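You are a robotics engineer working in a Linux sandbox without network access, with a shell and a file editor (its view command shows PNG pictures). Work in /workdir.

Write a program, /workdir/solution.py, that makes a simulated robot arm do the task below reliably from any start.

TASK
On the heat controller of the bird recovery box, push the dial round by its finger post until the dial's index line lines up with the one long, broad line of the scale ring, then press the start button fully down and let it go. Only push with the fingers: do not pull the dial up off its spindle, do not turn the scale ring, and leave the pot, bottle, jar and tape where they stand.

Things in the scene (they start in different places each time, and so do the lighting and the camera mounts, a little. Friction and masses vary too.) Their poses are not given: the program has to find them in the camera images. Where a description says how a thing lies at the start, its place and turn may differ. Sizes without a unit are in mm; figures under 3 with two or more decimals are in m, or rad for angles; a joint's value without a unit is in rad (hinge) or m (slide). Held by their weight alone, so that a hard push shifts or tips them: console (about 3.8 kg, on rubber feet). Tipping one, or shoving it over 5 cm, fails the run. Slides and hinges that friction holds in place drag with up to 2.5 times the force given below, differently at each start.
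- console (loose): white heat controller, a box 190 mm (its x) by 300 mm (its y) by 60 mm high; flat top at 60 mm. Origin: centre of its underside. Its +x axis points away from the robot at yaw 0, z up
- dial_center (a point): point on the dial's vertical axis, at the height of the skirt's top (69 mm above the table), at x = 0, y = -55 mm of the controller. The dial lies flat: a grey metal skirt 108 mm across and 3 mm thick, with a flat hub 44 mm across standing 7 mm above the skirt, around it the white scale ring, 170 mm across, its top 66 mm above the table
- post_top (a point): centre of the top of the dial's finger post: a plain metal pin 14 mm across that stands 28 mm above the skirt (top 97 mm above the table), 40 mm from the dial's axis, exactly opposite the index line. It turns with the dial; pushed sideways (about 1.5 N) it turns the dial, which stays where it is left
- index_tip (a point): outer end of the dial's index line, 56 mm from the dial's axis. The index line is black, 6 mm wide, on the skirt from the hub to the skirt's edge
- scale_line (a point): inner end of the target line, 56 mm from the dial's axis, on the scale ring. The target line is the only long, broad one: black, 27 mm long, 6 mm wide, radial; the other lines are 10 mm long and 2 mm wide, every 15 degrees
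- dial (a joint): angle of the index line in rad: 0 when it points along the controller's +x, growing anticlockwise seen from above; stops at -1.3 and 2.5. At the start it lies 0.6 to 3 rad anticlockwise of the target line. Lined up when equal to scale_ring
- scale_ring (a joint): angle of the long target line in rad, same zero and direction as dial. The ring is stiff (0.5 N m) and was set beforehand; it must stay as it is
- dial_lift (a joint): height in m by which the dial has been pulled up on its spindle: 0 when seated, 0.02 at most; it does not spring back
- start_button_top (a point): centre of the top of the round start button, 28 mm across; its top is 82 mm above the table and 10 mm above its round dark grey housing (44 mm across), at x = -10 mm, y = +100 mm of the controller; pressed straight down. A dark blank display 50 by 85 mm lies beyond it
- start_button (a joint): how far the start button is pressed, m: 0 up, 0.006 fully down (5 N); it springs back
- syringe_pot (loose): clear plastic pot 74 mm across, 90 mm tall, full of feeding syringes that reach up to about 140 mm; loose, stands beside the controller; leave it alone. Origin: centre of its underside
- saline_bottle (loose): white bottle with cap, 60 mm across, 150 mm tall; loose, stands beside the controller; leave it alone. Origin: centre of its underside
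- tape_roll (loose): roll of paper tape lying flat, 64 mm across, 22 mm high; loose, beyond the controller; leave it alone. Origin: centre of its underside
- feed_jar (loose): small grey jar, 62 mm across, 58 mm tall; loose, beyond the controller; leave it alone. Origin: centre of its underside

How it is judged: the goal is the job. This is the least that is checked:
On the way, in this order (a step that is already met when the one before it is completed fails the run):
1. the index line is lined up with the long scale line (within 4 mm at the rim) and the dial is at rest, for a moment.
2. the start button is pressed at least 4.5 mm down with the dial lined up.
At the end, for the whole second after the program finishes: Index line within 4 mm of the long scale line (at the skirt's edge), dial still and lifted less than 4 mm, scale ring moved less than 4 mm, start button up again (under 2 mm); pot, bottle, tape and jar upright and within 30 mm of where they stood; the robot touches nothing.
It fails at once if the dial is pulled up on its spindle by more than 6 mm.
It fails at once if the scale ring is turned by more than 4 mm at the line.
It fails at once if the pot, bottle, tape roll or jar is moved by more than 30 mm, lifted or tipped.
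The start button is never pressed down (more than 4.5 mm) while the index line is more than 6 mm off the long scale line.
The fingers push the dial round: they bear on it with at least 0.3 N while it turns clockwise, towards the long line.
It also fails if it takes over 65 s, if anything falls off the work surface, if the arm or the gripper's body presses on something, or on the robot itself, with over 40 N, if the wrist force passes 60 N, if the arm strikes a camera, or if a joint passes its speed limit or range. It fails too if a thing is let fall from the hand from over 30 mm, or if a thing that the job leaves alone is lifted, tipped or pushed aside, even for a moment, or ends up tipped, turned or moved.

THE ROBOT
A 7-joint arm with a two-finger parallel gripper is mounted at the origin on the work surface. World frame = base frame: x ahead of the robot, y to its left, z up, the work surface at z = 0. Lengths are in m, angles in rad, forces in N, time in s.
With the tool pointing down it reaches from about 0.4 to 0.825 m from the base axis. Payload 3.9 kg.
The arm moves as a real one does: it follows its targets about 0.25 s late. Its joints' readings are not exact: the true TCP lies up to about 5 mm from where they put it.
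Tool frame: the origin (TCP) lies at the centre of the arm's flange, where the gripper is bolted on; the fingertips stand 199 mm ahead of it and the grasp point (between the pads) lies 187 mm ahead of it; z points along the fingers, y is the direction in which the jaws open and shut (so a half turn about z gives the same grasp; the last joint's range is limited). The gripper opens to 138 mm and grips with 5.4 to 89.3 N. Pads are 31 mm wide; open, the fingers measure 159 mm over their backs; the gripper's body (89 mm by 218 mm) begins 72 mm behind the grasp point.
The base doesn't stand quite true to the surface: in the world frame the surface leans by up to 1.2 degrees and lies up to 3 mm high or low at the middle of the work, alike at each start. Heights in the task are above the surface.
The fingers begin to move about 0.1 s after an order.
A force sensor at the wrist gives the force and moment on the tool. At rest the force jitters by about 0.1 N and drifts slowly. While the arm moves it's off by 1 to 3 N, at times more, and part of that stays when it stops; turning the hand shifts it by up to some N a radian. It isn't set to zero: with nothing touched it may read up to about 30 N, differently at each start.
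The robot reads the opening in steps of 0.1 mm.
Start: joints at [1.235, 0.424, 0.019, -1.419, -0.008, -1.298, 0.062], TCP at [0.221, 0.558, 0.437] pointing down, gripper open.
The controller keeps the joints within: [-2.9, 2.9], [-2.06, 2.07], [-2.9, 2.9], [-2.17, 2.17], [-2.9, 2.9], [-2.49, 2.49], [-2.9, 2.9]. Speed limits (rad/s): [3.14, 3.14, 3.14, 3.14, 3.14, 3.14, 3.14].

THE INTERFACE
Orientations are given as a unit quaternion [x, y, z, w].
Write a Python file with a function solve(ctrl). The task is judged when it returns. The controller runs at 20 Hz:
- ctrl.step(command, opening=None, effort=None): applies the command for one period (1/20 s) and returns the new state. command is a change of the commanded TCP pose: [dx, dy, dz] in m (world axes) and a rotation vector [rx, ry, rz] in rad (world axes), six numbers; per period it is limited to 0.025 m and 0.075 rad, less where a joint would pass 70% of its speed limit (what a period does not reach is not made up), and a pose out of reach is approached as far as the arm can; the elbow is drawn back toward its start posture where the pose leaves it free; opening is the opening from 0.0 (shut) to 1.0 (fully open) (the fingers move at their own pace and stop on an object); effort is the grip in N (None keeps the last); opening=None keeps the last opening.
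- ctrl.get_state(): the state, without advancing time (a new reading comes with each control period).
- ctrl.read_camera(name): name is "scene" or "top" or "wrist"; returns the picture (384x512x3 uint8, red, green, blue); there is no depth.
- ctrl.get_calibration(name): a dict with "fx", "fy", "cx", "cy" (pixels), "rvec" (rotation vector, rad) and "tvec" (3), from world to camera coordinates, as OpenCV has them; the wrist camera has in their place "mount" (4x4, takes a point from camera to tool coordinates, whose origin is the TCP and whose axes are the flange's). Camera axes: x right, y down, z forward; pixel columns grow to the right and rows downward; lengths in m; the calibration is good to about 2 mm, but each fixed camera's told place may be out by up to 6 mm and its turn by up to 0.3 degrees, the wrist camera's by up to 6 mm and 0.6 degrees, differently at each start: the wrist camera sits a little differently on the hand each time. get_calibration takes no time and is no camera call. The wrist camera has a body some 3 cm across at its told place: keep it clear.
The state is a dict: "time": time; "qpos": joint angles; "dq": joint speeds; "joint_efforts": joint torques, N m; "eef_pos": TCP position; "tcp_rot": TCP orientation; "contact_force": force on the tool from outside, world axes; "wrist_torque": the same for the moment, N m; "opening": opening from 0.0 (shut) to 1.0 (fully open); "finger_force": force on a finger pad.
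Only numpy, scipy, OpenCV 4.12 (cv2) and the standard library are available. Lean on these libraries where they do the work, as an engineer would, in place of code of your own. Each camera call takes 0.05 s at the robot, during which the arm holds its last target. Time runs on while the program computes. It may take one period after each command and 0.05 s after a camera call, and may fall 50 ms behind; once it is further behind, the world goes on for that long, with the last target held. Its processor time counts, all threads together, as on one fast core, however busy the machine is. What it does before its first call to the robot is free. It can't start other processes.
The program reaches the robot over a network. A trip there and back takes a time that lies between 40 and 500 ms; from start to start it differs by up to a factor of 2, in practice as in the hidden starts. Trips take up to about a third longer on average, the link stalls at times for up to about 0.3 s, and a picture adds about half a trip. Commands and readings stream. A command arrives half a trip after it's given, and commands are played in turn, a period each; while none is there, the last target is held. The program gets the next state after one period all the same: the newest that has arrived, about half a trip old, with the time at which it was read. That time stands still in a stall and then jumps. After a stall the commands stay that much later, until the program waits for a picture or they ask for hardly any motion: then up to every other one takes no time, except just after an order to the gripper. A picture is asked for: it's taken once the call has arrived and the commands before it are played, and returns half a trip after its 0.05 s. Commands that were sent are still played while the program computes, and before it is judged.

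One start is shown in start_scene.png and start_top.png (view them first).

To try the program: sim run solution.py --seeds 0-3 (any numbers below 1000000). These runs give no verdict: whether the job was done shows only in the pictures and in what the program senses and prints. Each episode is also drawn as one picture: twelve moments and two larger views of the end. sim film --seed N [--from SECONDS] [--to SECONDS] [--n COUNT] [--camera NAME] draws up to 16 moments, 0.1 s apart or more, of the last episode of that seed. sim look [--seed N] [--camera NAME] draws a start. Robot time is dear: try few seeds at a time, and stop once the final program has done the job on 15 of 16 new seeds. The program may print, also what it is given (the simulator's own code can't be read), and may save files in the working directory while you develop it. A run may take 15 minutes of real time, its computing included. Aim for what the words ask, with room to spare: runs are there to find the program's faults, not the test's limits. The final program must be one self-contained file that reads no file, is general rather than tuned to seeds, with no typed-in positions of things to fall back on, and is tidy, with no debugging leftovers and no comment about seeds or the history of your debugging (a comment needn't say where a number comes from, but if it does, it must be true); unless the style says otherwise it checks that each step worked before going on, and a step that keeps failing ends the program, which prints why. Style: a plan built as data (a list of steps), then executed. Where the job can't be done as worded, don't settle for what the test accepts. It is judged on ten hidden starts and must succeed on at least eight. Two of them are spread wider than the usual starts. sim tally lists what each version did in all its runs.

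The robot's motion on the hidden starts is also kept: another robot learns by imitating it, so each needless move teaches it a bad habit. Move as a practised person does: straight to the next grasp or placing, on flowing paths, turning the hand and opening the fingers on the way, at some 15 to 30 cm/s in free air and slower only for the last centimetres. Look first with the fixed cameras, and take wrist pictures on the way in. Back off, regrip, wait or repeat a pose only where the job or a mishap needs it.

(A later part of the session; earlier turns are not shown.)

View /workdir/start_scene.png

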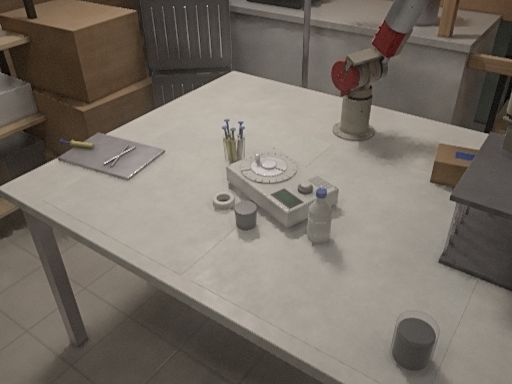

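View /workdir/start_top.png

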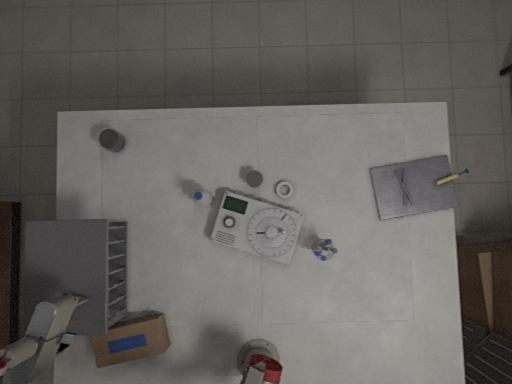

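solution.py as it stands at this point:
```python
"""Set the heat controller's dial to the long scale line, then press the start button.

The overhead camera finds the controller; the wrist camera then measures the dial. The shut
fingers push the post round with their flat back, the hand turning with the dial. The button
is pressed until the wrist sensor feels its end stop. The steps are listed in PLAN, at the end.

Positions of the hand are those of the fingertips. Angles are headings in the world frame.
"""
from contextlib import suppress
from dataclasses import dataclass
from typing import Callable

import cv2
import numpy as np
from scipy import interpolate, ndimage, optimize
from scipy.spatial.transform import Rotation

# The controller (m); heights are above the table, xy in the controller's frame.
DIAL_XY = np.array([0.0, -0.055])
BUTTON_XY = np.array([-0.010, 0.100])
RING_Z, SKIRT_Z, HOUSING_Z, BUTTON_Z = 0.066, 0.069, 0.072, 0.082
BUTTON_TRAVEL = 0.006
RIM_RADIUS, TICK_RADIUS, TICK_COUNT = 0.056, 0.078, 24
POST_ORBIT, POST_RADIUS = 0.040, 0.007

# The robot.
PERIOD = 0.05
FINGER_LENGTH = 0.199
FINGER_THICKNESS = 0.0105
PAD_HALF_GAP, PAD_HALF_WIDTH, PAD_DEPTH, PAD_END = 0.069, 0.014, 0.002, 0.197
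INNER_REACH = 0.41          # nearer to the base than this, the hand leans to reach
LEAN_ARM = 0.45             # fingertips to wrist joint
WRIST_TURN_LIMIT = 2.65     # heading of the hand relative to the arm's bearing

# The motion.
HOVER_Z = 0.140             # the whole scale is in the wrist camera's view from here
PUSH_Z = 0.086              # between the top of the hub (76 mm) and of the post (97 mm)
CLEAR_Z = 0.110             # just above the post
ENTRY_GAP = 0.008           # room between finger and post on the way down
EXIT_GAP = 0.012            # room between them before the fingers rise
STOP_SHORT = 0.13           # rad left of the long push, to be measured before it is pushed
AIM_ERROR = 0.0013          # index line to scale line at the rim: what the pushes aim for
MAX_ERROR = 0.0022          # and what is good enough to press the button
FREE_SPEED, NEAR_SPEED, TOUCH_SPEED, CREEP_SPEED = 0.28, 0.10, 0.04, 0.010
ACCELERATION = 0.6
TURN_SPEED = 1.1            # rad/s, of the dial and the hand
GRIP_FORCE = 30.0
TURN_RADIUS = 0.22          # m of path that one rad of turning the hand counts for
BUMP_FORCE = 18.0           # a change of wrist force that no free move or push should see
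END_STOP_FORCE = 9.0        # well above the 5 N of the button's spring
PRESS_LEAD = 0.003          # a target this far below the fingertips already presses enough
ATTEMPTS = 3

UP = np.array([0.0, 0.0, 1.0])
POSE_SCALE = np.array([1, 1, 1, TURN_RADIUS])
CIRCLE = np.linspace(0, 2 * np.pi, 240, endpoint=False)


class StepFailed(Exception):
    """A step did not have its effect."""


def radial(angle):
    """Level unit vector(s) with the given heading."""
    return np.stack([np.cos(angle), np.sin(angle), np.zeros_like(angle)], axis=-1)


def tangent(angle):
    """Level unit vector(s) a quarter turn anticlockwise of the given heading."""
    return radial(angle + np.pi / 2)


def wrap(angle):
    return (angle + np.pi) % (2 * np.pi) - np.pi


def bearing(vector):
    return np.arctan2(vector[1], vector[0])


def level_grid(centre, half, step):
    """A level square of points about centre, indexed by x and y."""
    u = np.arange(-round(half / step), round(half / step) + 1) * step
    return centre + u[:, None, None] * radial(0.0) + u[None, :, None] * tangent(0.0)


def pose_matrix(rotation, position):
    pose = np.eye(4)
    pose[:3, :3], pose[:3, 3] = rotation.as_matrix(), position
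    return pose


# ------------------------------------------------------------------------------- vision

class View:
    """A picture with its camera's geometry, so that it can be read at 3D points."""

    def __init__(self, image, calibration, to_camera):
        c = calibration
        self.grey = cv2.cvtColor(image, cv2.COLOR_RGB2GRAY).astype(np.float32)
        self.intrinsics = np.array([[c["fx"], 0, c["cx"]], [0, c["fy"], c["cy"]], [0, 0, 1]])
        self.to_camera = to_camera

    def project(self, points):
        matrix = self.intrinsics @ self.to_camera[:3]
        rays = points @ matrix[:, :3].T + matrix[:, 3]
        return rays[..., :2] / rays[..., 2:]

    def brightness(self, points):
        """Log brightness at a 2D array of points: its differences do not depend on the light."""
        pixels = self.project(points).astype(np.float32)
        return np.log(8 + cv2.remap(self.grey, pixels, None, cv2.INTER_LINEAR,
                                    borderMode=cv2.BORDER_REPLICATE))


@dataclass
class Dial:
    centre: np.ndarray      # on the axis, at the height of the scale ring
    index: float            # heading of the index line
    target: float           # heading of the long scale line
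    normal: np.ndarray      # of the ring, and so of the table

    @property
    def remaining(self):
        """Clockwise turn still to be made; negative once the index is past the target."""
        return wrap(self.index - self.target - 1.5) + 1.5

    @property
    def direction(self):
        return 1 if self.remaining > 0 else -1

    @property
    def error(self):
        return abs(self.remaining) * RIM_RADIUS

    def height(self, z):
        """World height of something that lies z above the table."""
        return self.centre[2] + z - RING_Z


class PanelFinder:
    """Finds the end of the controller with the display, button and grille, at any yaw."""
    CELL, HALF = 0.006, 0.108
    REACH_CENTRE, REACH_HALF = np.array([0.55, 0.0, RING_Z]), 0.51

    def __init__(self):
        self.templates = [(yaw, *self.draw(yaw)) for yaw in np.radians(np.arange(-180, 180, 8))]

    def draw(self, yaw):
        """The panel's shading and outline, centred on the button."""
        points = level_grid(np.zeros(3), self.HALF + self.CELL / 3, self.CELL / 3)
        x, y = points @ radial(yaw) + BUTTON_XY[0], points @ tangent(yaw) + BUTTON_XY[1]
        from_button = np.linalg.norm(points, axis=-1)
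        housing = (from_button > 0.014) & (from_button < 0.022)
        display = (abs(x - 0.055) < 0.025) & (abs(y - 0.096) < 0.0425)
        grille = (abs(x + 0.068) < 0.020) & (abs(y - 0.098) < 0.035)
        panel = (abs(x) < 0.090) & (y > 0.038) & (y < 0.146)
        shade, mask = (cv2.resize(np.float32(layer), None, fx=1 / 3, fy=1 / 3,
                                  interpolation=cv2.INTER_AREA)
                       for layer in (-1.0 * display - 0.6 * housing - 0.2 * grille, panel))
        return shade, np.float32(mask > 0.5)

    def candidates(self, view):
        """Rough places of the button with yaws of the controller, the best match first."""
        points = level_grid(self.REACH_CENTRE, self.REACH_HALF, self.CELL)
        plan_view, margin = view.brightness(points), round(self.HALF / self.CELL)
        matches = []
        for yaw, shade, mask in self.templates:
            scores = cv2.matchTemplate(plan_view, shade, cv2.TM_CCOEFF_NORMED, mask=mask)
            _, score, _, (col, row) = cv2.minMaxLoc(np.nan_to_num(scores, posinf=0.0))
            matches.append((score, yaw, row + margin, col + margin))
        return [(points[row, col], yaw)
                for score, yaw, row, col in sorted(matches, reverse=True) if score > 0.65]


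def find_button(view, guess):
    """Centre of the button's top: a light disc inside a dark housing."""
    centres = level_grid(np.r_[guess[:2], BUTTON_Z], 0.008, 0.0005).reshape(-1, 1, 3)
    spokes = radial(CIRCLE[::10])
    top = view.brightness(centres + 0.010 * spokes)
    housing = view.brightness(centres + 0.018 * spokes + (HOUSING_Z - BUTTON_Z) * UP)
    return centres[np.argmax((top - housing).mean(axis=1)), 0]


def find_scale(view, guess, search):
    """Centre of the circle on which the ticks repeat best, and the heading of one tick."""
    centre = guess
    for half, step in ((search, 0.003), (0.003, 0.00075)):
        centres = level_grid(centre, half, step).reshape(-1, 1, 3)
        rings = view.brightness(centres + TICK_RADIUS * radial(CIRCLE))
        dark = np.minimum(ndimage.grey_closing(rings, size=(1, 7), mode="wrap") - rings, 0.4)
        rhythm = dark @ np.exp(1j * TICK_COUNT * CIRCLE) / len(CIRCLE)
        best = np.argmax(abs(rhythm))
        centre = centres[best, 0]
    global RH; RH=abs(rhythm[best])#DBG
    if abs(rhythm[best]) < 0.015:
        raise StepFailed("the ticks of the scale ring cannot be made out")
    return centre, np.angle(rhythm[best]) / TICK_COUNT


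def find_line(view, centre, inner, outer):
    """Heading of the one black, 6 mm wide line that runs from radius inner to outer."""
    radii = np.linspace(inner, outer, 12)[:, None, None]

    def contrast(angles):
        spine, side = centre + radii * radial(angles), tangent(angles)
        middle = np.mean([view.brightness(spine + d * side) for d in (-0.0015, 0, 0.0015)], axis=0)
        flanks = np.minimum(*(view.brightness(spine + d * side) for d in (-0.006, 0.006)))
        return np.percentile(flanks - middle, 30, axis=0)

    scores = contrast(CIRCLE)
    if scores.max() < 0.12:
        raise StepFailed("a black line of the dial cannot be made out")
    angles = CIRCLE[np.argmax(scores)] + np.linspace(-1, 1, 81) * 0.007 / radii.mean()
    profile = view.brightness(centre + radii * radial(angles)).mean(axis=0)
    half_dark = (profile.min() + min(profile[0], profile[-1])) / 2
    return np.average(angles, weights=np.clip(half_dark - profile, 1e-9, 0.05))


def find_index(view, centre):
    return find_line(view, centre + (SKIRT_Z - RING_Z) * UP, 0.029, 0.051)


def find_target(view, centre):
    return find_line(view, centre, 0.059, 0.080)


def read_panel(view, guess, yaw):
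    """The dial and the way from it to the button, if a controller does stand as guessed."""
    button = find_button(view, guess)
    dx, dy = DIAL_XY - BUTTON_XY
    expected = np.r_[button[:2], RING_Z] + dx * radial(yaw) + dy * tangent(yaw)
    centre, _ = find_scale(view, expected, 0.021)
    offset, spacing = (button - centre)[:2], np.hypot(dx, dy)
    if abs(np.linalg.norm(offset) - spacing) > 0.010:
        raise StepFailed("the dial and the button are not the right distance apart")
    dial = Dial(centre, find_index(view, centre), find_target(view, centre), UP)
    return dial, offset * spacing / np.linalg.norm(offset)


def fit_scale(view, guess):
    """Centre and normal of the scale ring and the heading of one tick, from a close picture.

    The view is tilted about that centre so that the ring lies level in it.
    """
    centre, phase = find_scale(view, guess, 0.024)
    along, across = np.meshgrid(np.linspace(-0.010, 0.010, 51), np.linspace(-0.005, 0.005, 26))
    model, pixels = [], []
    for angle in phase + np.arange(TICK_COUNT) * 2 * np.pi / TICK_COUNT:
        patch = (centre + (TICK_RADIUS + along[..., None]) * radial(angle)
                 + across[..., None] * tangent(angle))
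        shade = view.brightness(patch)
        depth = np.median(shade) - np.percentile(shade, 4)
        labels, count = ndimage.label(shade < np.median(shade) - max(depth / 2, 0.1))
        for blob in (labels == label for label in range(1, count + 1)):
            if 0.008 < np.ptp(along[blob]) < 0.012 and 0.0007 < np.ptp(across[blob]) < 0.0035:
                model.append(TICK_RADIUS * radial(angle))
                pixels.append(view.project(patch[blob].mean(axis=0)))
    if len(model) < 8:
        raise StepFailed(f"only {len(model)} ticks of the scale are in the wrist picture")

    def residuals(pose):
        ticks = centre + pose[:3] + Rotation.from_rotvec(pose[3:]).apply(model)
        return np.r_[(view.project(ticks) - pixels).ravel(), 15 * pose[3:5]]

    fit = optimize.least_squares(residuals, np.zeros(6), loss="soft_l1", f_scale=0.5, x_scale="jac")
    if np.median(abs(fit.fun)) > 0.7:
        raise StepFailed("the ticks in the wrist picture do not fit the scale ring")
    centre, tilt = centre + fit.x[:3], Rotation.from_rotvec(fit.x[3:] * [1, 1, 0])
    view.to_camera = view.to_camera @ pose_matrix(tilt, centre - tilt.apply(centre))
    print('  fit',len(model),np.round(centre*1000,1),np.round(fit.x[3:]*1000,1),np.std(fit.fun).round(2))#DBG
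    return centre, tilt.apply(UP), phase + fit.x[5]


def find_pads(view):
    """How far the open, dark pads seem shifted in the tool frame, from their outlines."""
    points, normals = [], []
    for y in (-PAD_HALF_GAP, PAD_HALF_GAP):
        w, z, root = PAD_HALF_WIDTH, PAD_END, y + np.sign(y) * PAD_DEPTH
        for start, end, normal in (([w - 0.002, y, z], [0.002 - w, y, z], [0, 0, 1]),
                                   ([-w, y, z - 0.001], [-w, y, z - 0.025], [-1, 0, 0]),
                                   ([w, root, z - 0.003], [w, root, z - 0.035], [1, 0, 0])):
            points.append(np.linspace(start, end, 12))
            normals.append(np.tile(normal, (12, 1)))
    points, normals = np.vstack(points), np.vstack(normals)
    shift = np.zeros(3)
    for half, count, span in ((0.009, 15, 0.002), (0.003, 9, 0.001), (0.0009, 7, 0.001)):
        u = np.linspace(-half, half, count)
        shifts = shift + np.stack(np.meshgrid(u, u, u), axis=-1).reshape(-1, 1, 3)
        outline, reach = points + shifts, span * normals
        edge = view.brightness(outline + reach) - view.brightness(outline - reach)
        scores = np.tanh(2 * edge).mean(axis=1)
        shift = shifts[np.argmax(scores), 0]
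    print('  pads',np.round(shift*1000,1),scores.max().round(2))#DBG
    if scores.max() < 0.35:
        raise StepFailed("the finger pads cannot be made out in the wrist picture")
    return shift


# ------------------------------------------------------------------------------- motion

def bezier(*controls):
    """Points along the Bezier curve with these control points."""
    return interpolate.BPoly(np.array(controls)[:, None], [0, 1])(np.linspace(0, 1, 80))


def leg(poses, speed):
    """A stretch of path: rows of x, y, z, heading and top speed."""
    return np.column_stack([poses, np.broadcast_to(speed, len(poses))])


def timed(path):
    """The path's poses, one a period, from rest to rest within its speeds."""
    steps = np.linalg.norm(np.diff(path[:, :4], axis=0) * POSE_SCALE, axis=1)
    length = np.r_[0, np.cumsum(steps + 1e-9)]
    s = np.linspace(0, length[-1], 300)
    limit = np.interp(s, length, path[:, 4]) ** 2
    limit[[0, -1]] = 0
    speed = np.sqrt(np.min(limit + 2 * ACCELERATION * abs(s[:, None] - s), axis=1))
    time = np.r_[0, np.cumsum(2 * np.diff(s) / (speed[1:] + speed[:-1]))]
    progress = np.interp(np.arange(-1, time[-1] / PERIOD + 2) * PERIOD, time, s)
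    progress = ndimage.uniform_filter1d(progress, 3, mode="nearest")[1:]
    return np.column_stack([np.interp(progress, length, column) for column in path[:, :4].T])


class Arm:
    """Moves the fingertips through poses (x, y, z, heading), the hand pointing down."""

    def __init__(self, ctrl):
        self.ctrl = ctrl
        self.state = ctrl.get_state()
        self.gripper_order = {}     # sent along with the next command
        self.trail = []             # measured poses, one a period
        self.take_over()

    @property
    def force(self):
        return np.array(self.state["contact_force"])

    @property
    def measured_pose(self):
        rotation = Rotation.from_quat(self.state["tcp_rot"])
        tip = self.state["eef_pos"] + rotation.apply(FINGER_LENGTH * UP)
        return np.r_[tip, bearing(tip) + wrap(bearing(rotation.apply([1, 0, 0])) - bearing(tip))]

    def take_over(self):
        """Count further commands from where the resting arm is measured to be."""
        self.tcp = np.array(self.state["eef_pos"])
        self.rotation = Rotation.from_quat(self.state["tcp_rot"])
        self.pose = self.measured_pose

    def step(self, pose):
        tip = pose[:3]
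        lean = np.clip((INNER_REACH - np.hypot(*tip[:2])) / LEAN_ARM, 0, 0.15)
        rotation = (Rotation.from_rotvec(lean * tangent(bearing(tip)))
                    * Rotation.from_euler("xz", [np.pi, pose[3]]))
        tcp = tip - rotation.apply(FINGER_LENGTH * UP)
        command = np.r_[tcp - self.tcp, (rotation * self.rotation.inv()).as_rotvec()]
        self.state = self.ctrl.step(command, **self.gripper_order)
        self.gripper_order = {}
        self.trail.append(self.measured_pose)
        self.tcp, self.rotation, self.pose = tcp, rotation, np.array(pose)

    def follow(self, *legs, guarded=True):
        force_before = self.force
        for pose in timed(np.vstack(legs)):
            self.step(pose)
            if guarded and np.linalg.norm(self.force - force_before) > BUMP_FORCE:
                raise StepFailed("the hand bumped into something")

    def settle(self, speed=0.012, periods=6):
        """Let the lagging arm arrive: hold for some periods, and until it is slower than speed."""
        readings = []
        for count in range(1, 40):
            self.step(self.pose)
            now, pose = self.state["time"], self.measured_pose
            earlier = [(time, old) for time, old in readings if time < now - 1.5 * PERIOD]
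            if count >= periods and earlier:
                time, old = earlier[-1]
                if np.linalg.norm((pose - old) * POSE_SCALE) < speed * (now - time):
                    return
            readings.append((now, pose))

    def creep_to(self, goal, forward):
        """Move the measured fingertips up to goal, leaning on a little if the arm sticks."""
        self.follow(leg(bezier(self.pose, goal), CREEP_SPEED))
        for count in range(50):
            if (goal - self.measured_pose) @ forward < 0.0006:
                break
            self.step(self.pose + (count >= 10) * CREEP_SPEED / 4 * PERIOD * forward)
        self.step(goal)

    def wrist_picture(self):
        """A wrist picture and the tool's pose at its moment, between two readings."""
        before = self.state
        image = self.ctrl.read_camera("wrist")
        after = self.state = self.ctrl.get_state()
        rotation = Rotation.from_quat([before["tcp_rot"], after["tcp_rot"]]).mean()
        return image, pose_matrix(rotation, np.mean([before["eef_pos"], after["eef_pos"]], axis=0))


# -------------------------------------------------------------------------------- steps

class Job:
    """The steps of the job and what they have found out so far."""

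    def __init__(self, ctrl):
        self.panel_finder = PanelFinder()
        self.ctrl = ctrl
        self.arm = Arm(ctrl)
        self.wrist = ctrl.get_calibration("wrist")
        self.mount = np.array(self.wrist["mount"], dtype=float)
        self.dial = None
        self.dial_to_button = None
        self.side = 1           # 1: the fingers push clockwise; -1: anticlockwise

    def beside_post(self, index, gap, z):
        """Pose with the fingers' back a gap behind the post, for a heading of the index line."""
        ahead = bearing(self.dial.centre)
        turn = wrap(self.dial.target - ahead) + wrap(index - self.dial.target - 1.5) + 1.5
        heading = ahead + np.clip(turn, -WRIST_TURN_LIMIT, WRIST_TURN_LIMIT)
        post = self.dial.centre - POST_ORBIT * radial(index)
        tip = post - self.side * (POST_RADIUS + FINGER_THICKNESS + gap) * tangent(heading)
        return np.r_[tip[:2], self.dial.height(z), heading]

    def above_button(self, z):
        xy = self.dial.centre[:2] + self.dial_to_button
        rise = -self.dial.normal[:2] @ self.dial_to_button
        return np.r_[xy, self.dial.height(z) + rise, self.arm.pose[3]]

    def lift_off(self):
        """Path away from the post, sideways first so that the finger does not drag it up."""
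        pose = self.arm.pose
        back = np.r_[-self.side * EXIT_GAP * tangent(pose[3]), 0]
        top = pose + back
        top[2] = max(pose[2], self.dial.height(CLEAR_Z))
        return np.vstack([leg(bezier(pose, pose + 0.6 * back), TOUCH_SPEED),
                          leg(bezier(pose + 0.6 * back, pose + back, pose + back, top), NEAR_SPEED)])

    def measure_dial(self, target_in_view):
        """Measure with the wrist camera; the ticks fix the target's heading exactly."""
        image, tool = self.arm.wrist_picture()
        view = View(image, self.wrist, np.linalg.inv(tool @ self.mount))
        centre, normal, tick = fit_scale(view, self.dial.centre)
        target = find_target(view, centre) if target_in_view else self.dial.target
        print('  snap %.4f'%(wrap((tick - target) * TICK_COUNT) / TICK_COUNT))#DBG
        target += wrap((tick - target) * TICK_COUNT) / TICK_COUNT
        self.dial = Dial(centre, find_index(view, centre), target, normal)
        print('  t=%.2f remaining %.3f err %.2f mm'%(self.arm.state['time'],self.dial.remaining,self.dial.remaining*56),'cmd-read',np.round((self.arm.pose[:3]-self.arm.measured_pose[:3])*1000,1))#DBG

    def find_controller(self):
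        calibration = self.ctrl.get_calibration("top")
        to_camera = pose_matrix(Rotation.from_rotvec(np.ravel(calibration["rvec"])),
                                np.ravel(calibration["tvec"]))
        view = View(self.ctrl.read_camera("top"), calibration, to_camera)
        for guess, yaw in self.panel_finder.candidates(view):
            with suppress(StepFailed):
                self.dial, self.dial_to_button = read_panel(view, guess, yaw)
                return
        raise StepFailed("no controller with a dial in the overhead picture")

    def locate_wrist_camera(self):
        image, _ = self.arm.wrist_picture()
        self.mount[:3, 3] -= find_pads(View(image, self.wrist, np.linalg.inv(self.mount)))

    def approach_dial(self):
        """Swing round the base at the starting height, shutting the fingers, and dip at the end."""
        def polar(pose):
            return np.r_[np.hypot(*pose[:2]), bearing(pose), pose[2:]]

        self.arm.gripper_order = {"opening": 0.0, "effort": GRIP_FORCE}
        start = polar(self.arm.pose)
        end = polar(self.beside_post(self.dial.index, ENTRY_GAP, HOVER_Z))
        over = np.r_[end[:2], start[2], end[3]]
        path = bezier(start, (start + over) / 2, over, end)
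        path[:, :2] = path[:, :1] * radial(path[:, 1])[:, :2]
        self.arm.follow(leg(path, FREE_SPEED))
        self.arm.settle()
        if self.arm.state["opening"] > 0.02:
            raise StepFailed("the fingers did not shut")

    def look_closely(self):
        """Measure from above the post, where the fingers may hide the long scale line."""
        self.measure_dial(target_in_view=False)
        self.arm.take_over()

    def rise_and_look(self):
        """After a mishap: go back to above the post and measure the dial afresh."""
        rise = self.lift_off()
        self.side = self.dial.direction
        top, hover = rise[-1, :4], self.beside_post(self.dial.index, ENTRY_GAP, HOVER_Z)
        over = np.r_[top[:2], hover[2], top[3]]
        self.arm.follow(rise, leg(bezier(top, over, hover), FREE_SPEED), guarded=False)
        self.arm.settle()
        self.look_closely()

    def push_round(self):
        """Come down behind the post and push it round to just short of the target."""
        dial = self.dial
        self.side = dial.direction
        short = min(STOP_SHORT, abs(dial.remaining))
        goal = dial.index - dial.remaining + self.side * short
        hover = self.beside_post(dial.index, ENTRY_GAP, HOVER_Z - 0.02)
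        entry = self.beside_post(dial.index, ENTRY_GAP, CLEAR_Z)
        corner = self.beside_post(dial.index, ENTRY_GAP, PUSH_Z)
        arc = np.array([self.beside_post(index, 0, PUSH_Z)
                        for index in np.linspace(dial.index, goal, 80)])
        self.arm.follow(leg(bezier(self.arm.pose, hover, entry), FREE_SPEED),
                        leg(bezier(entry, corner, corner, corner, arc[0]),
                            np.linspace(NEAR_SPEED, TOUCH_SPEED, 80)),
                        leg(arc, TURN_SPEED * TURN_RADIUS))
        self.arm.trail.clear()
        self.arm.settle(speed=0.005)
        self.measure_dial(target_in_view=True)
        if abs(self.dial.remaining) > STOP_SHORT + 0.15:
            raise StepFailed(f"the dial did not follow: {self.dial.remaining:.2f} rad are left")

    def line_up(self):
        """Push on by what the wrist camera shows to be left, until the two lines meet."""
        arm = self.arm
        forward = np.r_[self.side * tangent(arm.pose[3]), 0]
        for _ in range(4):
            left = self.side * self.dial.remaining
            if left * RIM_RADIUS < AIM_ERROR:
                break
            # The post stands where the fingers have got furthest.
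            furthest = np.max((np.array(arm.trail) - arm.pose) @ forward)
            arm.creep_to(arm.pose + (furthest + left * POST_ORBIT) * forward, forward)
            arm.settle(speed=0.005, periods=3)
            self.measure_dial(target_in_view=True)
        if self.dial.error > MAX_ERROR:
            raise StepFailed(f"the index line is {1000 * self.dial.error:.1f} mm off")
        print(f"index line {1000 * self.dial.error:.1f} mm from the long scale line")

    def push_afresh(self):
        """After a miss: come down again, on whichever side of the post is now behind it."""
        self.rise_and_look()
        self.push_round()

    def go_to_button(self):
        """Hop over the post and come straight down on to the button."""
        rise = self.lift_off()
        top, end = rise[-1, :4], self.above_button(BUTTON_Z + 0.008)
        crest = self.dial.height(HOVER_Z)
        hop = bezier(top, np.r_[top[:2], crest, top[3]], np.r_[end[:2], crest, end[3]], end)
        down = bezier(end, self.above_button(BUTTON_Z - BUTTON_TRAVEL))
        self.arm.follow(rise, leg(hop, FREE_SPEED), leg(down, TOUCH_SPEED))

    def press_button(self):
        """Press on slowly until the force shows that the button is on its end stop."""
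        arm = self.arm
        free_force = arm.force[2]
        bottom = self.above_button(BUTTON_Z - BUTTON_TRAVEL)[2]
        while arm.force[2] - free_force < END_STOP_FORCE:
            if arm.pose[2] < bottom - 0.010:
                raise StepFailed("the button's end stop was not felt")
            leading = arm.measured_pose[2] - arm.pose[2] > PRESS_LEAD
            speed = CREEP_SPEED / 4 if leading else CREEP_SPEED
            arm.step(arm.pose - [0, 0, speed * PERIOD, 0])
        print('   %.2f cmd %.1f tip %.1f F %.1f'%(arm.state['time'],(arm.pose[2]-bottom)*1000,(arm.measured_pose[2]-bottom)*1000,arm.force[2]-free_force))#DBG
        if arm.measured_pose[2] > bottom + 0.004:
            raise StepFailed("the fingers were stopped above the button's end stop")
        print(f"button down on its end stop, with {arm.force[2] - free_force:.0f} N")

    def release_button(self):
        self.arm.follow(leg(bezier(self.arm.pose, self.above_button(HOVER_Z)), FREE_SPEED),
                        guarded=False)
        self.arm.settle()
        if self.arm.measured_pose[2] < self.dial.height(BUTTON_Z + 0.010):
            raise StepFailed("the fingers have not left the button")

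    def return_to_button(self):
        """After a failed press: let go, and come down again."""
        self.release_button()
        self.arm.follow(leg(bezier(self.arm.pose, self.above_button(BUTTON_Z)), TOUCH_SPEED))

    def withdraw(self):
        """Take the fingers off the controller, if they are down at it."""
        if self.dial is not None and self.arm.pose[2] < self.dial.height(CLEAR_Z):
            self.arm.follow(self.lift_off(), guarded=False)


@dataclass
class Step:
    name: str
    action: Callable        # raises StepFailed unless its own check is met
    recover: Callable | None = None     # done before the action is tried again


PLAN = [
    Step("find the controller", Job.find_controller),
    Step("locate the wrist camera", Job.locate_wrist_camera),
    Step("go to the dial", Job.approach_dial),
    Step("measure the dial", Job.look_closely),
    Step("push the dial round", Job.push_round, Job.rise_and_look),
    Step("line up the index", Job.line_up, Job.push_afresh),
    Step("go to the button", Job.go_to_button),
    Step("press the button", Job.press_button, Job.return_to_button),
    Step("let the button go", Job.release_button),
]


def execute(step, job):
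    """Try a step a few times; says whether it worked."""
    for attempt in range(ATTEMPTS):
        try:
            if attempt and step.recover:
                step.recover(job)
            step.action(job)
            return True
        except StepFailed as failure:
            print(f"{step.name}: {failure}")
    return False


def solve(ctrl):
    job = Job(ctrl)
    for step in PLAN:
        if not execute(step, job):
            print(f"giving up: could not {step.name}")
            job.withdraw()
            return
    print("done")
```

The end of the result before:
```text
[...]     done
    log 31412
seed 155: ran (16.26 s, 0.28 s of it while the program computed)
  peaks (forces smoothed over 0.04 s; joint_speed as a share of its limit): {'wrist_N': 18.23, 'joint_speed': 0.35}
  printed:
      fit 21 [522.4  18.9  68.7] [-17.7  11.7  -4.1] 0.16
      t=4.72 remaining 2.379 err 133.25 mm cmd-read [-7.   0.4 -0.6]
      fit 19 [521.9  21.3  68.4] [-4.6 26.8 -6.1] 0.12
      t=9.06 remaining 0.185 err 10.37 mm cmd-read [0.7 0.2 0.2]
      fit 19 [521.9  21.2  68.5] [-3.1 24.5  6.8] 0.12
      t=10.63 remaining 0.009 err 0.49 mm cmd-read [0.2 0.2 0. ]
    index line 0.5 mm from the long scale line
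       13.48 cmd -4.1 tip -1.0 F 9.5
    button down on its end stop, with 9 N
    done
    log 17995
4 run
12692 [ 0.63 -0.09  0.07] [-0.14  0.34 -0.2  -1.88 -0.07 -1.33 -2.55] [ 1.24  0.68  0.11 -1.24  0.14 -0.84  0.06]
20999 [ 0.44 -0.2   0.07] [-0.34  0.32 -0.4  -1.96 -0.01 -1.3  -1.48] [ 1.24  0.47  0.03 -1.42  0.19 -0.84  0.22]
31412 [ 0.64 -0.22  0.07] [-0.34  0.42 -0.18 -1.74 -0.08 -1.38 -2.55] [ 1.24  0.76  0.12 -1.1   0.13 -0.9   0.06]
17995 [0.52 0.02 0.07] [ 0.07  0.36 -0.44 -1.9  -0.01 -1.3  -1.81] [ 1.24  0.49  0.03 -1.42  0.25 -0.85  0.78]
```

```bash
cd /workdir; cp solution.py dev/solution_dbg.py; sed -i '/#DBG/d; s/STOP_SHORT + 0.15/STOP_SHORT + 0.2/' solution.py; python3 -m pyflakes solution.py 2>/dev/null; awk 'length>100' solution.py; cat solution.py
```

```text
                          leg(bezier(pose + 0.6 * back, pose + back, pose + back, top), NEAR_SPEED)])
"""Set the heat controller's dial to the long scale line, then press the start button.

The overhead camera finds the controller; the wrist camera then measures the dial. The shut
fingers push the post round with their flat back, the hand turning with the dial. The button
is pressed until the wrist sensor feels its end stop. The steps are listed in PLAN, at the end.

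Positions of the hand are those of the fingertips. Angles are headings in the world frame.
"""
from contextlib import suppress
from dataclasses import dataclass
from typing import Callable

import cv2
import numpy as np
from scipy import interpolate, ndimage, optimize
from scipy.spatial.transform import Rotation

# The controller (m); heights are above the table, xy in the controller's frame.
DIAL_XY = np.array([0.0, -0.055])
BUTTON_XY = np.array([-0.010, 0.100])
RING_Z, SKIRT_Z, HOUSING_Z, BUTTON_Z = 0.066, 0.069, 0.072, 0.082
BUTTON_TRAVEL = 0.006
RIM_RADIUS, TICK_RADIUS, TICK_COUNT = 0.056, 0.078, 24
POST_ORBIT, POST_RADIUS = 0.040, 0.007

# The robot.
PERIOD = 0.05
FINGER_LENGTH = 0.199
FINGER_THICKNESS = 0.0105
PAD_HALF_GAP, PAD_HALF_WIDTH, PAD_DEPTH, PAD_END = 0.069, 0.014, 0.002, 0.197
INNER_REACH = 0.41          # nearer to the base than this, the hand leans to reach
LEAN_ARM = 0.45             # fingertips to wrist joint
WRIST_TURN_LIMIT = 2.65     # heading of the hand relative to the arm's bearing

# The motion.
HOVER_Z = 0.140             # the whole scale is in the wrist camera's view from here
PUSH_Z = 0.086              # between the top of the hub (76 mm) and of the post (97 mm)
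CLEAR_Z = 0.110             # just above the post
ENTRY_GAP = 0.008           # room between finger and post on the way down
EXIT_GAP = 0.012            # room between them before the fingers rise
STOP_SHORT = 0.13           # rad left of the long push, to be measured before it is pushed
AIM_ERROR = 0.0013          # index line to scale line at the rim: what the pushes aim for
MAX_ERROR = 0.0022          # and what is good enough to press the button
FREE_SPEED, NEAR_SPEED, TOUCH_SPEED, CREEP_SPEED = 0.28, 0.10, 0.04, 0.010
ACCELERATION = 0.6
TURN_SPEED = 1.1            # rad/s, of the dial and the hand
GRIP_FORCE = 30.0
TURN_RADIUS = 0.22          # m of path that one rad of turning the hand counts for
BUMP_FORCE = 18.0           # a change of wrist force that no free move or push should see
END_STOP_FORCE = 9.0        # well above the 5 N of the button's spring
PRESS_LEAD = 0.003          # a target this far below the fingertips already presses enough
ATTEMPTS = 3

UP = np.array([0.0, 0.0, 1.0])
POSE_SCALE = np.array([1, 1, 1, TURN_RADIUS])
CIRCLE = np.linspace(0, 2 * np.pi, 240, endpoint=False)


class StepFailed(Exception):
    """A step did not have its effect."""


def radial(angle):
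    """Level unit vector(s) with the given heading."""
    return np.stack([np.cos(angle), np.sin(angle), np.zeros_like(angle)], axis=-1)


def tangent(angle):
    """Level unit vector(s) a quarter turn anticlockwise of the given heading."""
    return radial(angle + np.pi / 2)


def wrap(angle):
    return (angle + np.pi) % (2 * np.pi) - np.pi


def bearing(vector):
    return np.arctan2(vector[1], vector[0])


def level_grid(centre, half, step):
    """A level square of points about centre, indexed by x and y."""
    u = np.arange(-round(half / step), round(half / step) + 1) * step
    return centre + u[:, None, None] * radial(0.0) + u[None, :, None] * tangent(0.0)


def pose_matrix(rotation, position):
    pose = np.eye(4)
    pose[:3, :3], pose[:3, 3] = rotation.as_matrix(), position
    return pose


# ------------------------------------------------------------------------------- vision

class View:
    """A picture with its camera's geometry, so that it can be read at 3D points."""

    def __init__(self, image, calibration, to_camera):
        c = calibration
        self.grey = cv2.cvtColor(image, cv2.COLOR_RGB2GRAY).astype(np.float32)
        self.intrinsics = np.array([[c["fx"], 0, c["cx"]], [0, c["fy"], c["cy"]], [0, 0, 1]])
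        self.to_camera = to_camera

    def project(self, points):
        matrix = self.intrinsics @ self.to_camera[:3]
        rays = points @ matrix[:, :3].T + matrix[:, 3]
        return rays[..., :2] / rays[..., 2:]

    def brightness(self, points):
        """Log brightness at a 2D array of points: its differences do not depend on the light."""
        pixels = self.project(points).astype(np.float32)
        return np.log(8 + cv2.remap(self.grey, pixels, None, cv2.INTER_LINEAR,
                                    borderMode=cv2.BORDER_REPLICATE))


@dataclass
class Dial:
    centre: np.ndarray      # on the axis, at the height of the scale ring
    index: float            # heading of the index line
    target: float           # heading of the long scale line
    normal: np.ndarray      # of the ring, and so of the table

    @property
    def remaining(self):
        """Clockwise turn still to be made; negative once the index is past the target."""
        return wrap(self.index - self.target - 1.5) + 1.5

    @property
    def direction(self):
        return 1 if self.remaining > 0 else -1

    @property
    def error(self):
        return abs(self.remaining) * RIM_RADIUS

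    def height(self, z):
        """World height of something that lies z above the table."""
        return self.centre[2] + z - RING_Z


class PanelFinder:
    """Finds the end of the controller with the display, button and grille, at any yaw."""
    CELL, HALF = 0.006, 0.108
    REACH_CENTRE, REACH_HALF = np.array([0.55, 0.0, RING_Z]), 0.51

    def __init__(self):
        self.templates = [(yaw, *self.draw(yaw)) for yaw in np.radians(np.arange(-180, 180, 8))]

    def draw(self, yaw):
        """The panel's shading and outline, centred on the button."""
        points = level_grid(np.zeros(3), self.HALF + self.CELL / 3, self.CELL / 3)
        x, y = points @ radial(yaw) + BUTTON_XY[0], points @ tangent(yaw) + BUTTON_XY[1]
        from_button = np.linalg.norm(points, axis=-1)
        housing = (from_button > 0.014) & (from_button < 0.022)
        display = (abs(x - 0.055) < 0.025) & (abs(y - 0.096) < 0.0425)
        grille = (abs(x + 0.068) < 0.020) & (abs(y - 0.098) < 0.035)
        panel = (abs(x) < 0.090) & (y > 0.038) & (y < 0.146)
        shade, mask = (cv2.resize(np.float32(layer), None, fx=1 / 3, fy=1 / 3,
                                  interpolation=cv2.INTER_AREA)
                       for layer in (-1.0 * display - 0.6 * housing - 0.2 * grille, panel))
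        return shade, np.float32(mask > 0.5)

    def candidates(self, view):
        """Rough places of the button with yaws of the controller, the best match first."""
        points = level_grid(self.REACH_CENTRE, self.REACH_HALF, self.CELL)
        plan_view, margin = view.brightness(points), round(self.HALF / self.CELL)
        matches = []
        for yaw, shade, mask in self.templates:
            scores = cv2.matchTemplate(plan_view, shade, cv2.TM_CCOEFF_NORMED, mask=mask)
            _, score, _, (col, row) = cv2.minMaxLoc(np.nan_to_num(scores, posinf=0.0))
            matches.append((score, yaw, row + margin, col + margin))
        return [(points[row, col], yaw)
                for score, yaw, row, col in sorted(matches, reverse=True) if score > 0.65]


def find_button(view, guess):
    """Centre of the button's top: a light disc inside a dark housing."""
    centres = level_grid(np.r_[guess[:2], BUTTON_Z], 0.008, 0.0005).reshape(-1, 1, 3)
    spokes = radial(CIRCLE[::10])
    top = view.brightness(centres + 0.010 * spokes)
    housing = view.brightness(centres + 0.018 * spokes + (HOUSING_Z - BUTTON_Z) * UP)
    return centres[np.argmax((top - housing).mean(axis=1)), 0]


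def find_scale(view, guess, search):
    """Centre of the circle on which the ticks repeat best, and the heading of one tick."""
    centre = guess
    for half, step in ((search, 0.003), (0.003, 0.00075)):
        centres = level_grid(centre, half, step).reshape(-1, 1, 3)
        rings = view.brightness(centres + TICK_RADIUS * radial(CIRCLE))
        dark = np.minimum(ndimage.grey_closing(rings, size=(1, 7), mode="wrap") - rings, 0.4)
        rhythm = dark @ np.exp(1j * TICK_COUNT * CIRCLE) / len(CIRCLE)
        best = np.argmax(abs(rhythm))
        centre = centres[best, 0]
    if abs(rhythm[best]) < 0.015:
        raise StepFailed("the ticks of the scale ring cannot be made out")
    return centre, np.angle(rhythm[best]) / TICK_COUNT


def find_line(view, centre, inner, outer):
    """Heading of the one black, 6 mm wide line that runs from radius inner to outer."""
    radii = np.linspace(inner, outer, 12)[:, None, None]

    def contrast(angles):
        spine, side = centre + radii * radial(angles), tangent(angles)
        middle = np.mean([view.brightness(spine + d * side) for d in (-0.0015, 0, 0.0015)], axis=0)
        flanks = np.minimum(*(view.brightness(spine + d * side) for d in (-0.006, 0.006)))
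        return np.percentile(flanks - middle, 30, axis=0)

    scores = contrast(CIRCLE)
    if scores.max() < 0.12:
        raise StepFailed("a black line of the dial cannot be made out")
    angles = CIRCLE[np.argmax(scores)] + np.linspace(-1, 1, 81) * 0.007 / radii.mean()
    profile = view.brightness(centre + radii * radial(angles)).mean(axis=0)
    half_dark = (profile.min() + min(profile[0], profile[-1])) / 2
    return np.average(angles, weights=np.clip(half_dark - profile, 1e-9, 0.05))


def find_index(view, centre):
    return find_line(view, centre + (SKIRT_Z - RING_Z) * UP, 0.029, 0.051)


def find_target(view, centre):
    return find_line(view, centre, 0.059, 0.080)


def read_panel(view, guess, yaw):
    """The dial and the way from it to the button, if a controller does stand as guessed."""
    button = find_button(view, guess)
    dx, dy = DIAL_XY - BUTTON_XY
    expected = np.r_[button[:2], RING_Z] + dx * radial(yaw) + dy * tangent(yaw)
    centre, _ = find_scale(view, expected, 0.021)
    offset, spacing = (button - centre)[:2], np.hypot(dx, dy)
    if abs(np.linalg.norm(offset) - spacing) > 0.010:
        raise StepFailed("the dial and the button are not the right distance apart")
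    dial = Dial(centre, find_index(view, centre), find_target(view, centre), UP)
    return dial, offset * spacing / np.linalg.norm(offset)


def fit_scale(view, guess):
    """Centre and normal of the scale ring and the heading of one tick, from a close picture.

    The view is tilted about that centre so that the ring lies level in it.
    """
    centre, phase = find_scale(view, guess, 0.024)
    along, across = np.meshgrid(np.linspace(-0.010, 0.010, 51), np.linspace(-0.005, 0.005, 26))
    model, pixels = [], []
    for angle in phase + np.arange(TICK_COUNT) * 2 * np.pi / TICK_COUNT:
        patch = (centre + (TICK_RADIUS + along[..., None]) * radial(angle)
                 + across[..., None] * tangent(angle))
        shade = view.brightness(patch)
        depth = np.median(shade) - np.percentile(shade, 4)
        labels, count = ndimage.label(shade < np.median(shade) - max(depth / 2, 0.1))
        for blob in (labels == label for label in range(1, count + 1)):
            if 0.008 < np.ptp(along[blob]) < 0.012 and 0.0007 < np.ptp(across[blob]) < 0.0035:
                model.append(TICK_RADIUS * radial(angle))
                pixels.append(view.project(patch[blob].mean(axis=0)))
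    if len(model) < 8:
        raise StepFailed(f"only {len(model)} ticks of the scale are in the wrist picture")

    def residuals(pose):
        ticks = centre + pose[:3] + Rotation.from_rotvec(pose[3:]).apply(model)
        return np.r_[(view.project(ticks) - pixels).ravel(), 15 * pose[3:5]]

    fit = optimize.least_squares(residuals, np.zeros(6), loss="soft_l1", f_scale=0.5, x_scale="jac")
    if np.median(abs(fit.fun)) > 0.7:
        raise StepFailed("the ticks in the wrist picture do not fit the scale ring")
    centre, tilt = centre + fit.x[:3], Rotation.from_rotvec(fit.x[3:] * [1, 1, 0])
    view.to_camera = view.to_camera @ pose_matrix(tilt, centre - tilt.apply(centre))
    return centre, tilt.apply(UP), phase + fit.x[5]


def find_pads(view):
    """How far the open, dark pads seem shifted in the tool frame, from their outlines."""
    points, normals = [], []
    for y in (-PAD_HALF_GAP, PAD_HALF_GAP):
        w, z, root = PAD_HALF_WIDTH, PAD_END, y + np.sign(y) * PAD_DEPTH
        for start, end, normal in (([w - 0.002, y, z], [0.002 - w, y, z], [0, 0, 1]),
                                   ([-w, y, z - 0.001], [-w, y, z - 0.025], [-1, 0, 0]),
                                   ([w, root, z - 0.003], [w, root, z - 0.035], [1, 0, 0])):
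            points.append(np.linspace(start, end, 12))
            normals.append(np.tile(normal, (12, 1)))
    points, normals = np.vstack(points), np.vstack(normals)
    shift = np.zeros(3)
    for half, count, span in ((0.009, 15, 0.002), (0.003, 9, 0.001), (0.0009, 7, 0.001)):
        u = np.linspace(-half, half, count)
        shifts = shift + np.stack(np.meshgrid(u, u, u), axis=-1).reshape(-1, 1, 3)
        outline, reach = points + shifts, span * normals
        edge = view.brightness(outline + reach) - view.brightness(outline - reach)
        scores = np.tanh(2 * edge).mean(axis=1)
        shift = shifts[np.argmax(scores), 0]
    if scores.max() < 0.35:
        raise StepFailed("the finger pads cannot be made out in the wrist picture")
    return shift


# ------------------------------------------------------------------------------- motion

def bezier(*controls):
    """Points along the Bezier curve with these control points."""
    return interpolate.BPoly(np.array(controls)[:, None], [0, 1])(np.linspace(0, 1, 80))


def leg(poses, speed):
    """A stretch of path: rows of x, y, z, heading and top speed."""
    return np.column_stack([poses, np.broadcast_to(speed, len(poses))])


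def timed(path):
    """The path's poses, one a period, from rest to rest within its speeds."""
    steps = np.linalg.norm(np.diff(path[:, :4], axis=0) * POSE_SCALE, axis=1)
    length = np.r_[0, np.cumsum(steps + 1e-9)]
    s = np.linspace(0, length[-1], 300)
    limit = np.interp(s, length, path[:, 4]) ** 2
    limit[[0, -1]] = 0
    speed = np.sqrt(np.min(limit + 2 * ACCELERATION * abs(s[:, None] - s), axis=1))
    time = np.r_[0, np.cumsum(2 * np.diff(s) / (speed[1:] + speed[:-1]))]
    progress = np.interp(np.arange(-1, time[-1] / PERIOD + 2) * PERIOD, time, s)
    progress = ndimage.uniform_filter1d(progress, 3, mode="nearest")[1:]
    return np.column_stack([np.interp(progress, length, column) for column in path[:, :4].T])


class Arm:
    """Moves the fingertips through poses (x, y, z, heading), the hand pointing down."""

    def __init__(self, ctrl):
        self.ctrl = ctrl
        self.state = ctrl.get_state()
        self.gripper_order = {}     # sent along with the next command
        self.trail = []             # measured poses, one a period
        self.take_over()

    @property
    def force(self):
        return np.array(self.state["contact_force"])

    @property
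    def measured_pose(self):
        rotation = Rotation.from_quat(self.state["tcp_rot"])
        tip = self.state["eef_pos"] + rotation.apply(FINGER_LENGTH * UP)
        return np.r_[tip, bearing(tip) + wrap(bearing(rotation.apply([1, 0, 0])) - bearing(tip))]

    def take_over(self):
        """Count further commands from where the resting arm is measured to be."""
        self.tcp = np.array(self.state["eef_pos"])
        self.rotation = Rotation.from_quat(self.state["tcp_rot"])
        self.pose = self.measured_pose

    def step(self, pose):
        tip = pose[:3]
        lean = np.clip((INNER_REACH - np.hypot(*tip[:2])) / LEAN_ARM, 0, 0.15)
        rotation = (Rotation.from_rotvec(lean * tangent(bearing(tip)))
                    * Rotation.from_euler("xz", [np.pi, pose[3]]))
        tcp = tip - rotation.apply(FINGER_LENGTH * UP)
        command = np.r_[tcp - self.tcp, (rotation * self.rotation.inv()).as_rotvec()]
        self.state = self.ctrl.step(command, **self.gripper_order)
        self.gripper_order = {}
        self.trail.append(self.measured_pose)
        self.tcp, self.rotation, self.pose = tcp, rotation, np.array(pose)

    def follow(self, *legs, guarded=True):
        force_before = self.force
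        for pose in timed(np.vstack(legs)):
            self.step(pose)
            if guarded and np.linalg.norm(self.force - force_before) > BUMP_FORCE:
                raise StepFailed("the hand bumped into something")

    def settle(self, speed=0.012, periods=6):
        """Let the lagging arm arrive: hold for some periods, and until it is slower than speed."""
        readings = []
        for count in range(1, 40):
            self.step(self.pose)
            now, pose = self.state["time"], self.measured_pose
            earlier = [(time, old) for time, old in readings if time < now - 1.5 * PERIOD]
            if count >= periods and earlier:
                time, old = earlier[-1]
                if np.linalg.norm((pose - old) * POSE_SCALE) < speed * (now - time):
                    return
            readings.append((now, pose))

    def creep_to(self, goal, forward):
        """Move the measured fingertips up to goal, leaning on a little if the arm sticks."""
        self.follow(leg(bezier(self.pose, goal), CREEP_SPEED))
        for count in range(50):
            if (goal - self.measured_pose) @ forward < 0.0006:
                break
            self.step(self.pose + (count >= 10) * CREEP_SPEED / 4 * PERIOD * forward)
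        self.step(goal)

    def wrist_picture(self):
        """A wrist picture and the tool's pose at its moment, between two readings."""
        before = self.state
        image = self.ctrl.read_camera("wrist")
        after = self.state = self.ctrl.get_state()
        rotation = Rotation.from_quat([before["tcp_rot"], after["tcp_rot"]]).mean()
        return image, pose_matrix(rotation, np.mean([before["eef_pos"], after["eef_pos"]], axis=0))


# -------------------------------------------------------------------------------- steps

class Job:
    """The steps of the job and what they have found out so far."""

    def __init__(self, ctrl):
        self.panel_finder = PanelFinder()
        self.ctrl = ctrl
        self.arm = Arm(ctrl)
        self.wrist = ctrl.get_calibration("wrist")
        self.mount = np.array(self.wrist["mount"], dtype=float)
        self.dial = None
        self.dial_to_button = None
        self.side = 1           # 1: the fingers push clockwise; -1: anticlockwise

    def beside_post(self, index, gap, z):
        """Pose with the fingers' back a gap behind the post, for a heading of the index line."""
        ahead = bearing(self.dial.centre)
        turn = wrap(self.dial.target - ahead) + wrap(index - self.dial.target - 1.5) + 1.5
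        heading = ahead + np.clip(turn, -WRIST_TURN_LIMIT, WRIST_TURN_LIMIT)
        post = self.dial.centre - POST_ORBIT * radial(index)
        tip = post - self.side * (POST_RADIUS + FINGER_THICKNESS + gap) * tangent(heading)
        return np.r_[tip[:2], self.dial.height(z), heading]

    def above_button(self, z):
        xy = self.dial.centre[:2] + self.dial_to_button
        rise = -self.dial.normal[:2] @ self.dial_to_button
        return np.r_[xy, self.dial.height(z) + rise, self.arm.pose[3]]

    def lift_off(self):
        """Path away from the post, sideways first so that the finger does not drag it up."""
        pose = self.arm.pose
        back = np.r_[-self.side * EXIT_GAP * tangent(pose[3]), 0]
        top = pose + back
        top[2] = max(pose[2], self.dial.height(CLEAR_Z))
        return np.vstack([leg(bezier(pose, pose + 0.6 * back), TOUCH_SPEED),
                          leg(bezier(pose + 0.6 * back, pose + back, pose + back, top), NEAR_SPEED)])

    def measure_dial(self, target_in_view):
        """Measure with the wrist camera; the ticks fix the target's heading exactly."""
        image, tool = self.arm.wrist_picture()
        view = View(image, self.wrist, np.linalg.inv(tool @ self.mount))
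        centre, normal, tick = fit_scale(view, self.dial.centre)
        target = find_target(view, centre) if target_in_view else self.dial.target
        target += wrap((tick - target) * TICK_COUNT) / TICK_COUNT
        self.dial = Dial(centre, find_index(view, centre), target, normal)

    def find_controller(self):
        calibration = self.ctrl.get_calibration("top")
        to_camera = pose_matrix(Rotation.from_rotvec(np.ravel(calibration["rvec"])),
                                np.ravel(calibration["tvec"]))
        view = View(self.ctrl.read_camera("top"), calibration, to_camera)
        for guess, yaw in self.panel_finder.candidates(view):
            with suppress(StepFailed):
                self.dial, self.dial_to_button = read_panel(view, guess, yaw)
                return
        raise StepFailed("no controller with a dial in the overhead picture")

    def locate_wrist_camera(self):
        image, _ = self.arm.wrist_picture()
        self.mount[:3, 3] -= find_pads(View(image, self.wrist, np.linalg.inv(self.mount)))

    def approach_dial(self):
        """Swing round the base at the starting height, shutting the fingers, and dip at the end."""
        def polar(pose):
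            return np.r_[np.hypot(*pose[:2]), bearing(pose), pose[2:]]

        self.arm.gripper_order = {"opening": 0.0, "effort": GRIP_FORCE}
        start = polar(self.arm.pose)
        end = polar(self.beside_post(self.dial.index, ENTRY_GAP, HOVER_Z))
        over = np.r_[end[:2], start[2], end[3]]
        path = bezier(start, (start + over) / 2, over, end)
        path[:, :2] = path[:, :1] * radial(path[:, 1])[:, :2]
        self.arm.follow(leg(path, FREE_SPEED))
        self.arm.settle()
        if self.arm.state["opening"] > 0.02:
            raise StepFailed("the fingers did not shut")

    def look_closely(self):
        """Measure from above the post, where the fingers may hide the long scale line."""
        self.measure_dial(target_in_view=False)
        self.arm.take_over()

    def rise_and_look(self):
        """After a mishap: go back to above the post and measure the dial afresh."""
        rise = self.lift_off()
        self.side = self.dial.direction
        top, hover = rise[-1, :4], self.beside_post(self.dial.index, ENTRY_GAP, HOVER_Z)
        over = np.r_[top[:2], hover[2], top[3]]
        self.arm.follow(rise, leg(bezier(top, over, hover), FREE_SPEED), guarded=False)
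        self.arm.settle()
        self.look_closely()

    def push_round(self):
        """Come down behind the post and push it round to just short of the target."""
        dial = self.dial
        self.side = dial.direction
        short = min(STOP_SHORT, abs(dial.remaining))
        goal = dial.index - dial.remaining + self.side * short
        hover = self.beside_post(dial.index, ENTRY_GAP, HOVER_Z - 0.02)
        entry = self.beside_post(dial.index, ENTRY_GAP, CLEAR_Z)
        corner = self.beside_post(dial.index, ENTRY_GAP, PUSH_Z)
        arc = np.array([self.beside_post(index, 0, PUSH_Z)
                        for index in np.linspace(dial.index, goal, 80)])
        self.arm.follow(leg(bezier(self.arm.pose, hover, entry), FREE_SPEED),
                        leg(bezier(entry, corner, corner, corner, arc[0]),
                            np.linspace(NEAR_SPEED, TOUCH_SPEED, 80)),
                        leg(arc, TURN_SPEED * TURN_RADIUS))
        self.arm.trail.clear()
        self.arm.settle(speed=0.005)
        self.measure_dial(target_in_view=True)
        if abs(self.dial.remaining) > STOP_SHORT + 0.2:
            raise StepFailed(f"the dial did not follow: {self.dial.remaining:.2f} rad are left")

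    def line_up(self):
        """Push on by what the wrist camera shows to be left, until the two lines meet."""
        arm = self.arm
        forward = np.r_[self.side * tangent(arm.pose[3]), 0]
        for _ in range(4):
            left = self.side * self.dial.remaining
            if left * RIM_RADIUS < AIM_ERROR:
                break
            # The post stands where the fingers have got furthest.
            furthest = np.max((np.array(arm.trail) - arm.pose) @ forward)
            arm.creep_to(arm.pose + (furthest + left * POST_ORBIT) * forward, forward)
            arm.settle(speed=0.005, periods=3)
            self.measure_dial(target_in_view=True)
        if self.dial.error > MAX_ERROR:
            raise StepFailed(f"the index line is {1000 * self.dial.error:.1f} mm off")
        print(f"index line {1000 * self.dial.error:.1f} mm from the long scale line")

    def push_afresh(self):
        """After a miss: come down again, on whichever side of the post is now behind it."""
        self.rise_and_look()
        self.push_round()

    def go_to_button(self):
        """Hop over the post and come straight down on to the button."""
        rise = self.lift_off()
        top, end = rise[-1, :4], self.above_button(BUTTON_Z + 0.008)
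        crest = self.dial.height(HOVER_Z)
        hop = bezier(top, np.r_[top[:2], crest, top[3]], np.r_[end[:2], crest, end[3]], end)
        down = bezier(end, self.above_button(BUTTON_Z - BUTTON_TRAVEL))
        self.arm.follow(rise, leg(hop, FREE_SPEED), leg(down, TOUCH_SPEED))

    def press_button(self):
        """Press on slowly until the force shows that the button is on its end stop."""
        arm = self.arm
        free_force = arm.force[2]
        bottom = self.above_button(BUTTON_Z - BUTTON_TRAVEL)[2]
        while arm.force[2] - free_force < END_STOP_FORCE:
            if arm.pose[2] < bottom - 0.010:
                raise StepFailed("the button's end stop was not felt")
            leading = arm.measured_pose[2] - arm.pose[2] > PRESS_LEAD
            speed = CREEP_SPEED / 4 if leading else CREEP_SPEED
            arm.step(arm.pose - [0, 0, speed * PERIOD, 0])
        if arm.measured_pose[2] > bottom + 0.004:
            raise StepFailed("the fingers were stopped above the button's end stop")
        print(f"button down on its end stop, with {arm.force[2] - free_force:.0f} N")

    def release_button(self):
        self.arm.follow(leg(bezier(self.arm.pose, self.above_button(HOVER_Z)), FREE_SPEED),
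                        guarded=False)
        self.arm.settle()
        if self.arm.measured_pose[2] < self.dial.height(BUTTON_Z + 0.010):
            raise StepFailed("the fingers have not left the button")

    def return_to_button(self):
        """After a failed press: let go, and come down again."""
        self.release_button()
        self.arm.follow(leg(bezier(self.arm.pose, self.above_button(BUTTON_Z)), TOUCH_SPEED))

    def withdraw(self):
        """Take the fingers off the controller, if they are down at it."""
        if self.dial is not None and self.arm.pose[2] < self.dial.height(CLEAR_Z):
            self.arm.follow(self.lift_off(), guarded=False)


@dataclass
class Step:
    name: str
    action: Callable        # raises StepFailed unless its own check is met
    recover: Callable | None = None     # done before the action is tried again


PLAN = [
    Step("find the controller", Job.find_controller),
    Step("locate the wrist camera", Job.locate_wrist_camera),
    Step("go to the dial", Job.approach_dial),
    Step("measure the dial", Job.look_closely),
    Step("push the dial round", Job.push_round, Job.rise_and_look),
    Step("line up the index", Job.line_up, Job.push_afresh),
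    Step("go to the button", Job.go_to_button),
    Step("press the button", Job.press_button, Job.return_to_button),
    Step("let the button go", Job.release_button),
]


def execute(step, job):
    """Try a step a few times; says whether it worked."""
    for attempt in range(ATTEMPTS):
        try:
            if attempt and step.recover:
                step.recover(job)
            step.action(job)
            return True
        except StepFailed as failure:
            print(f"{step.name}: {failure}")
    return False


def solve(ctrl):
    job = Job(ctrl)
    for step in PLAN:
        if not execute(step, job):
            print(f"giving up: could not {step.name}")
            job.withdraw()
            return
    print("done")
```

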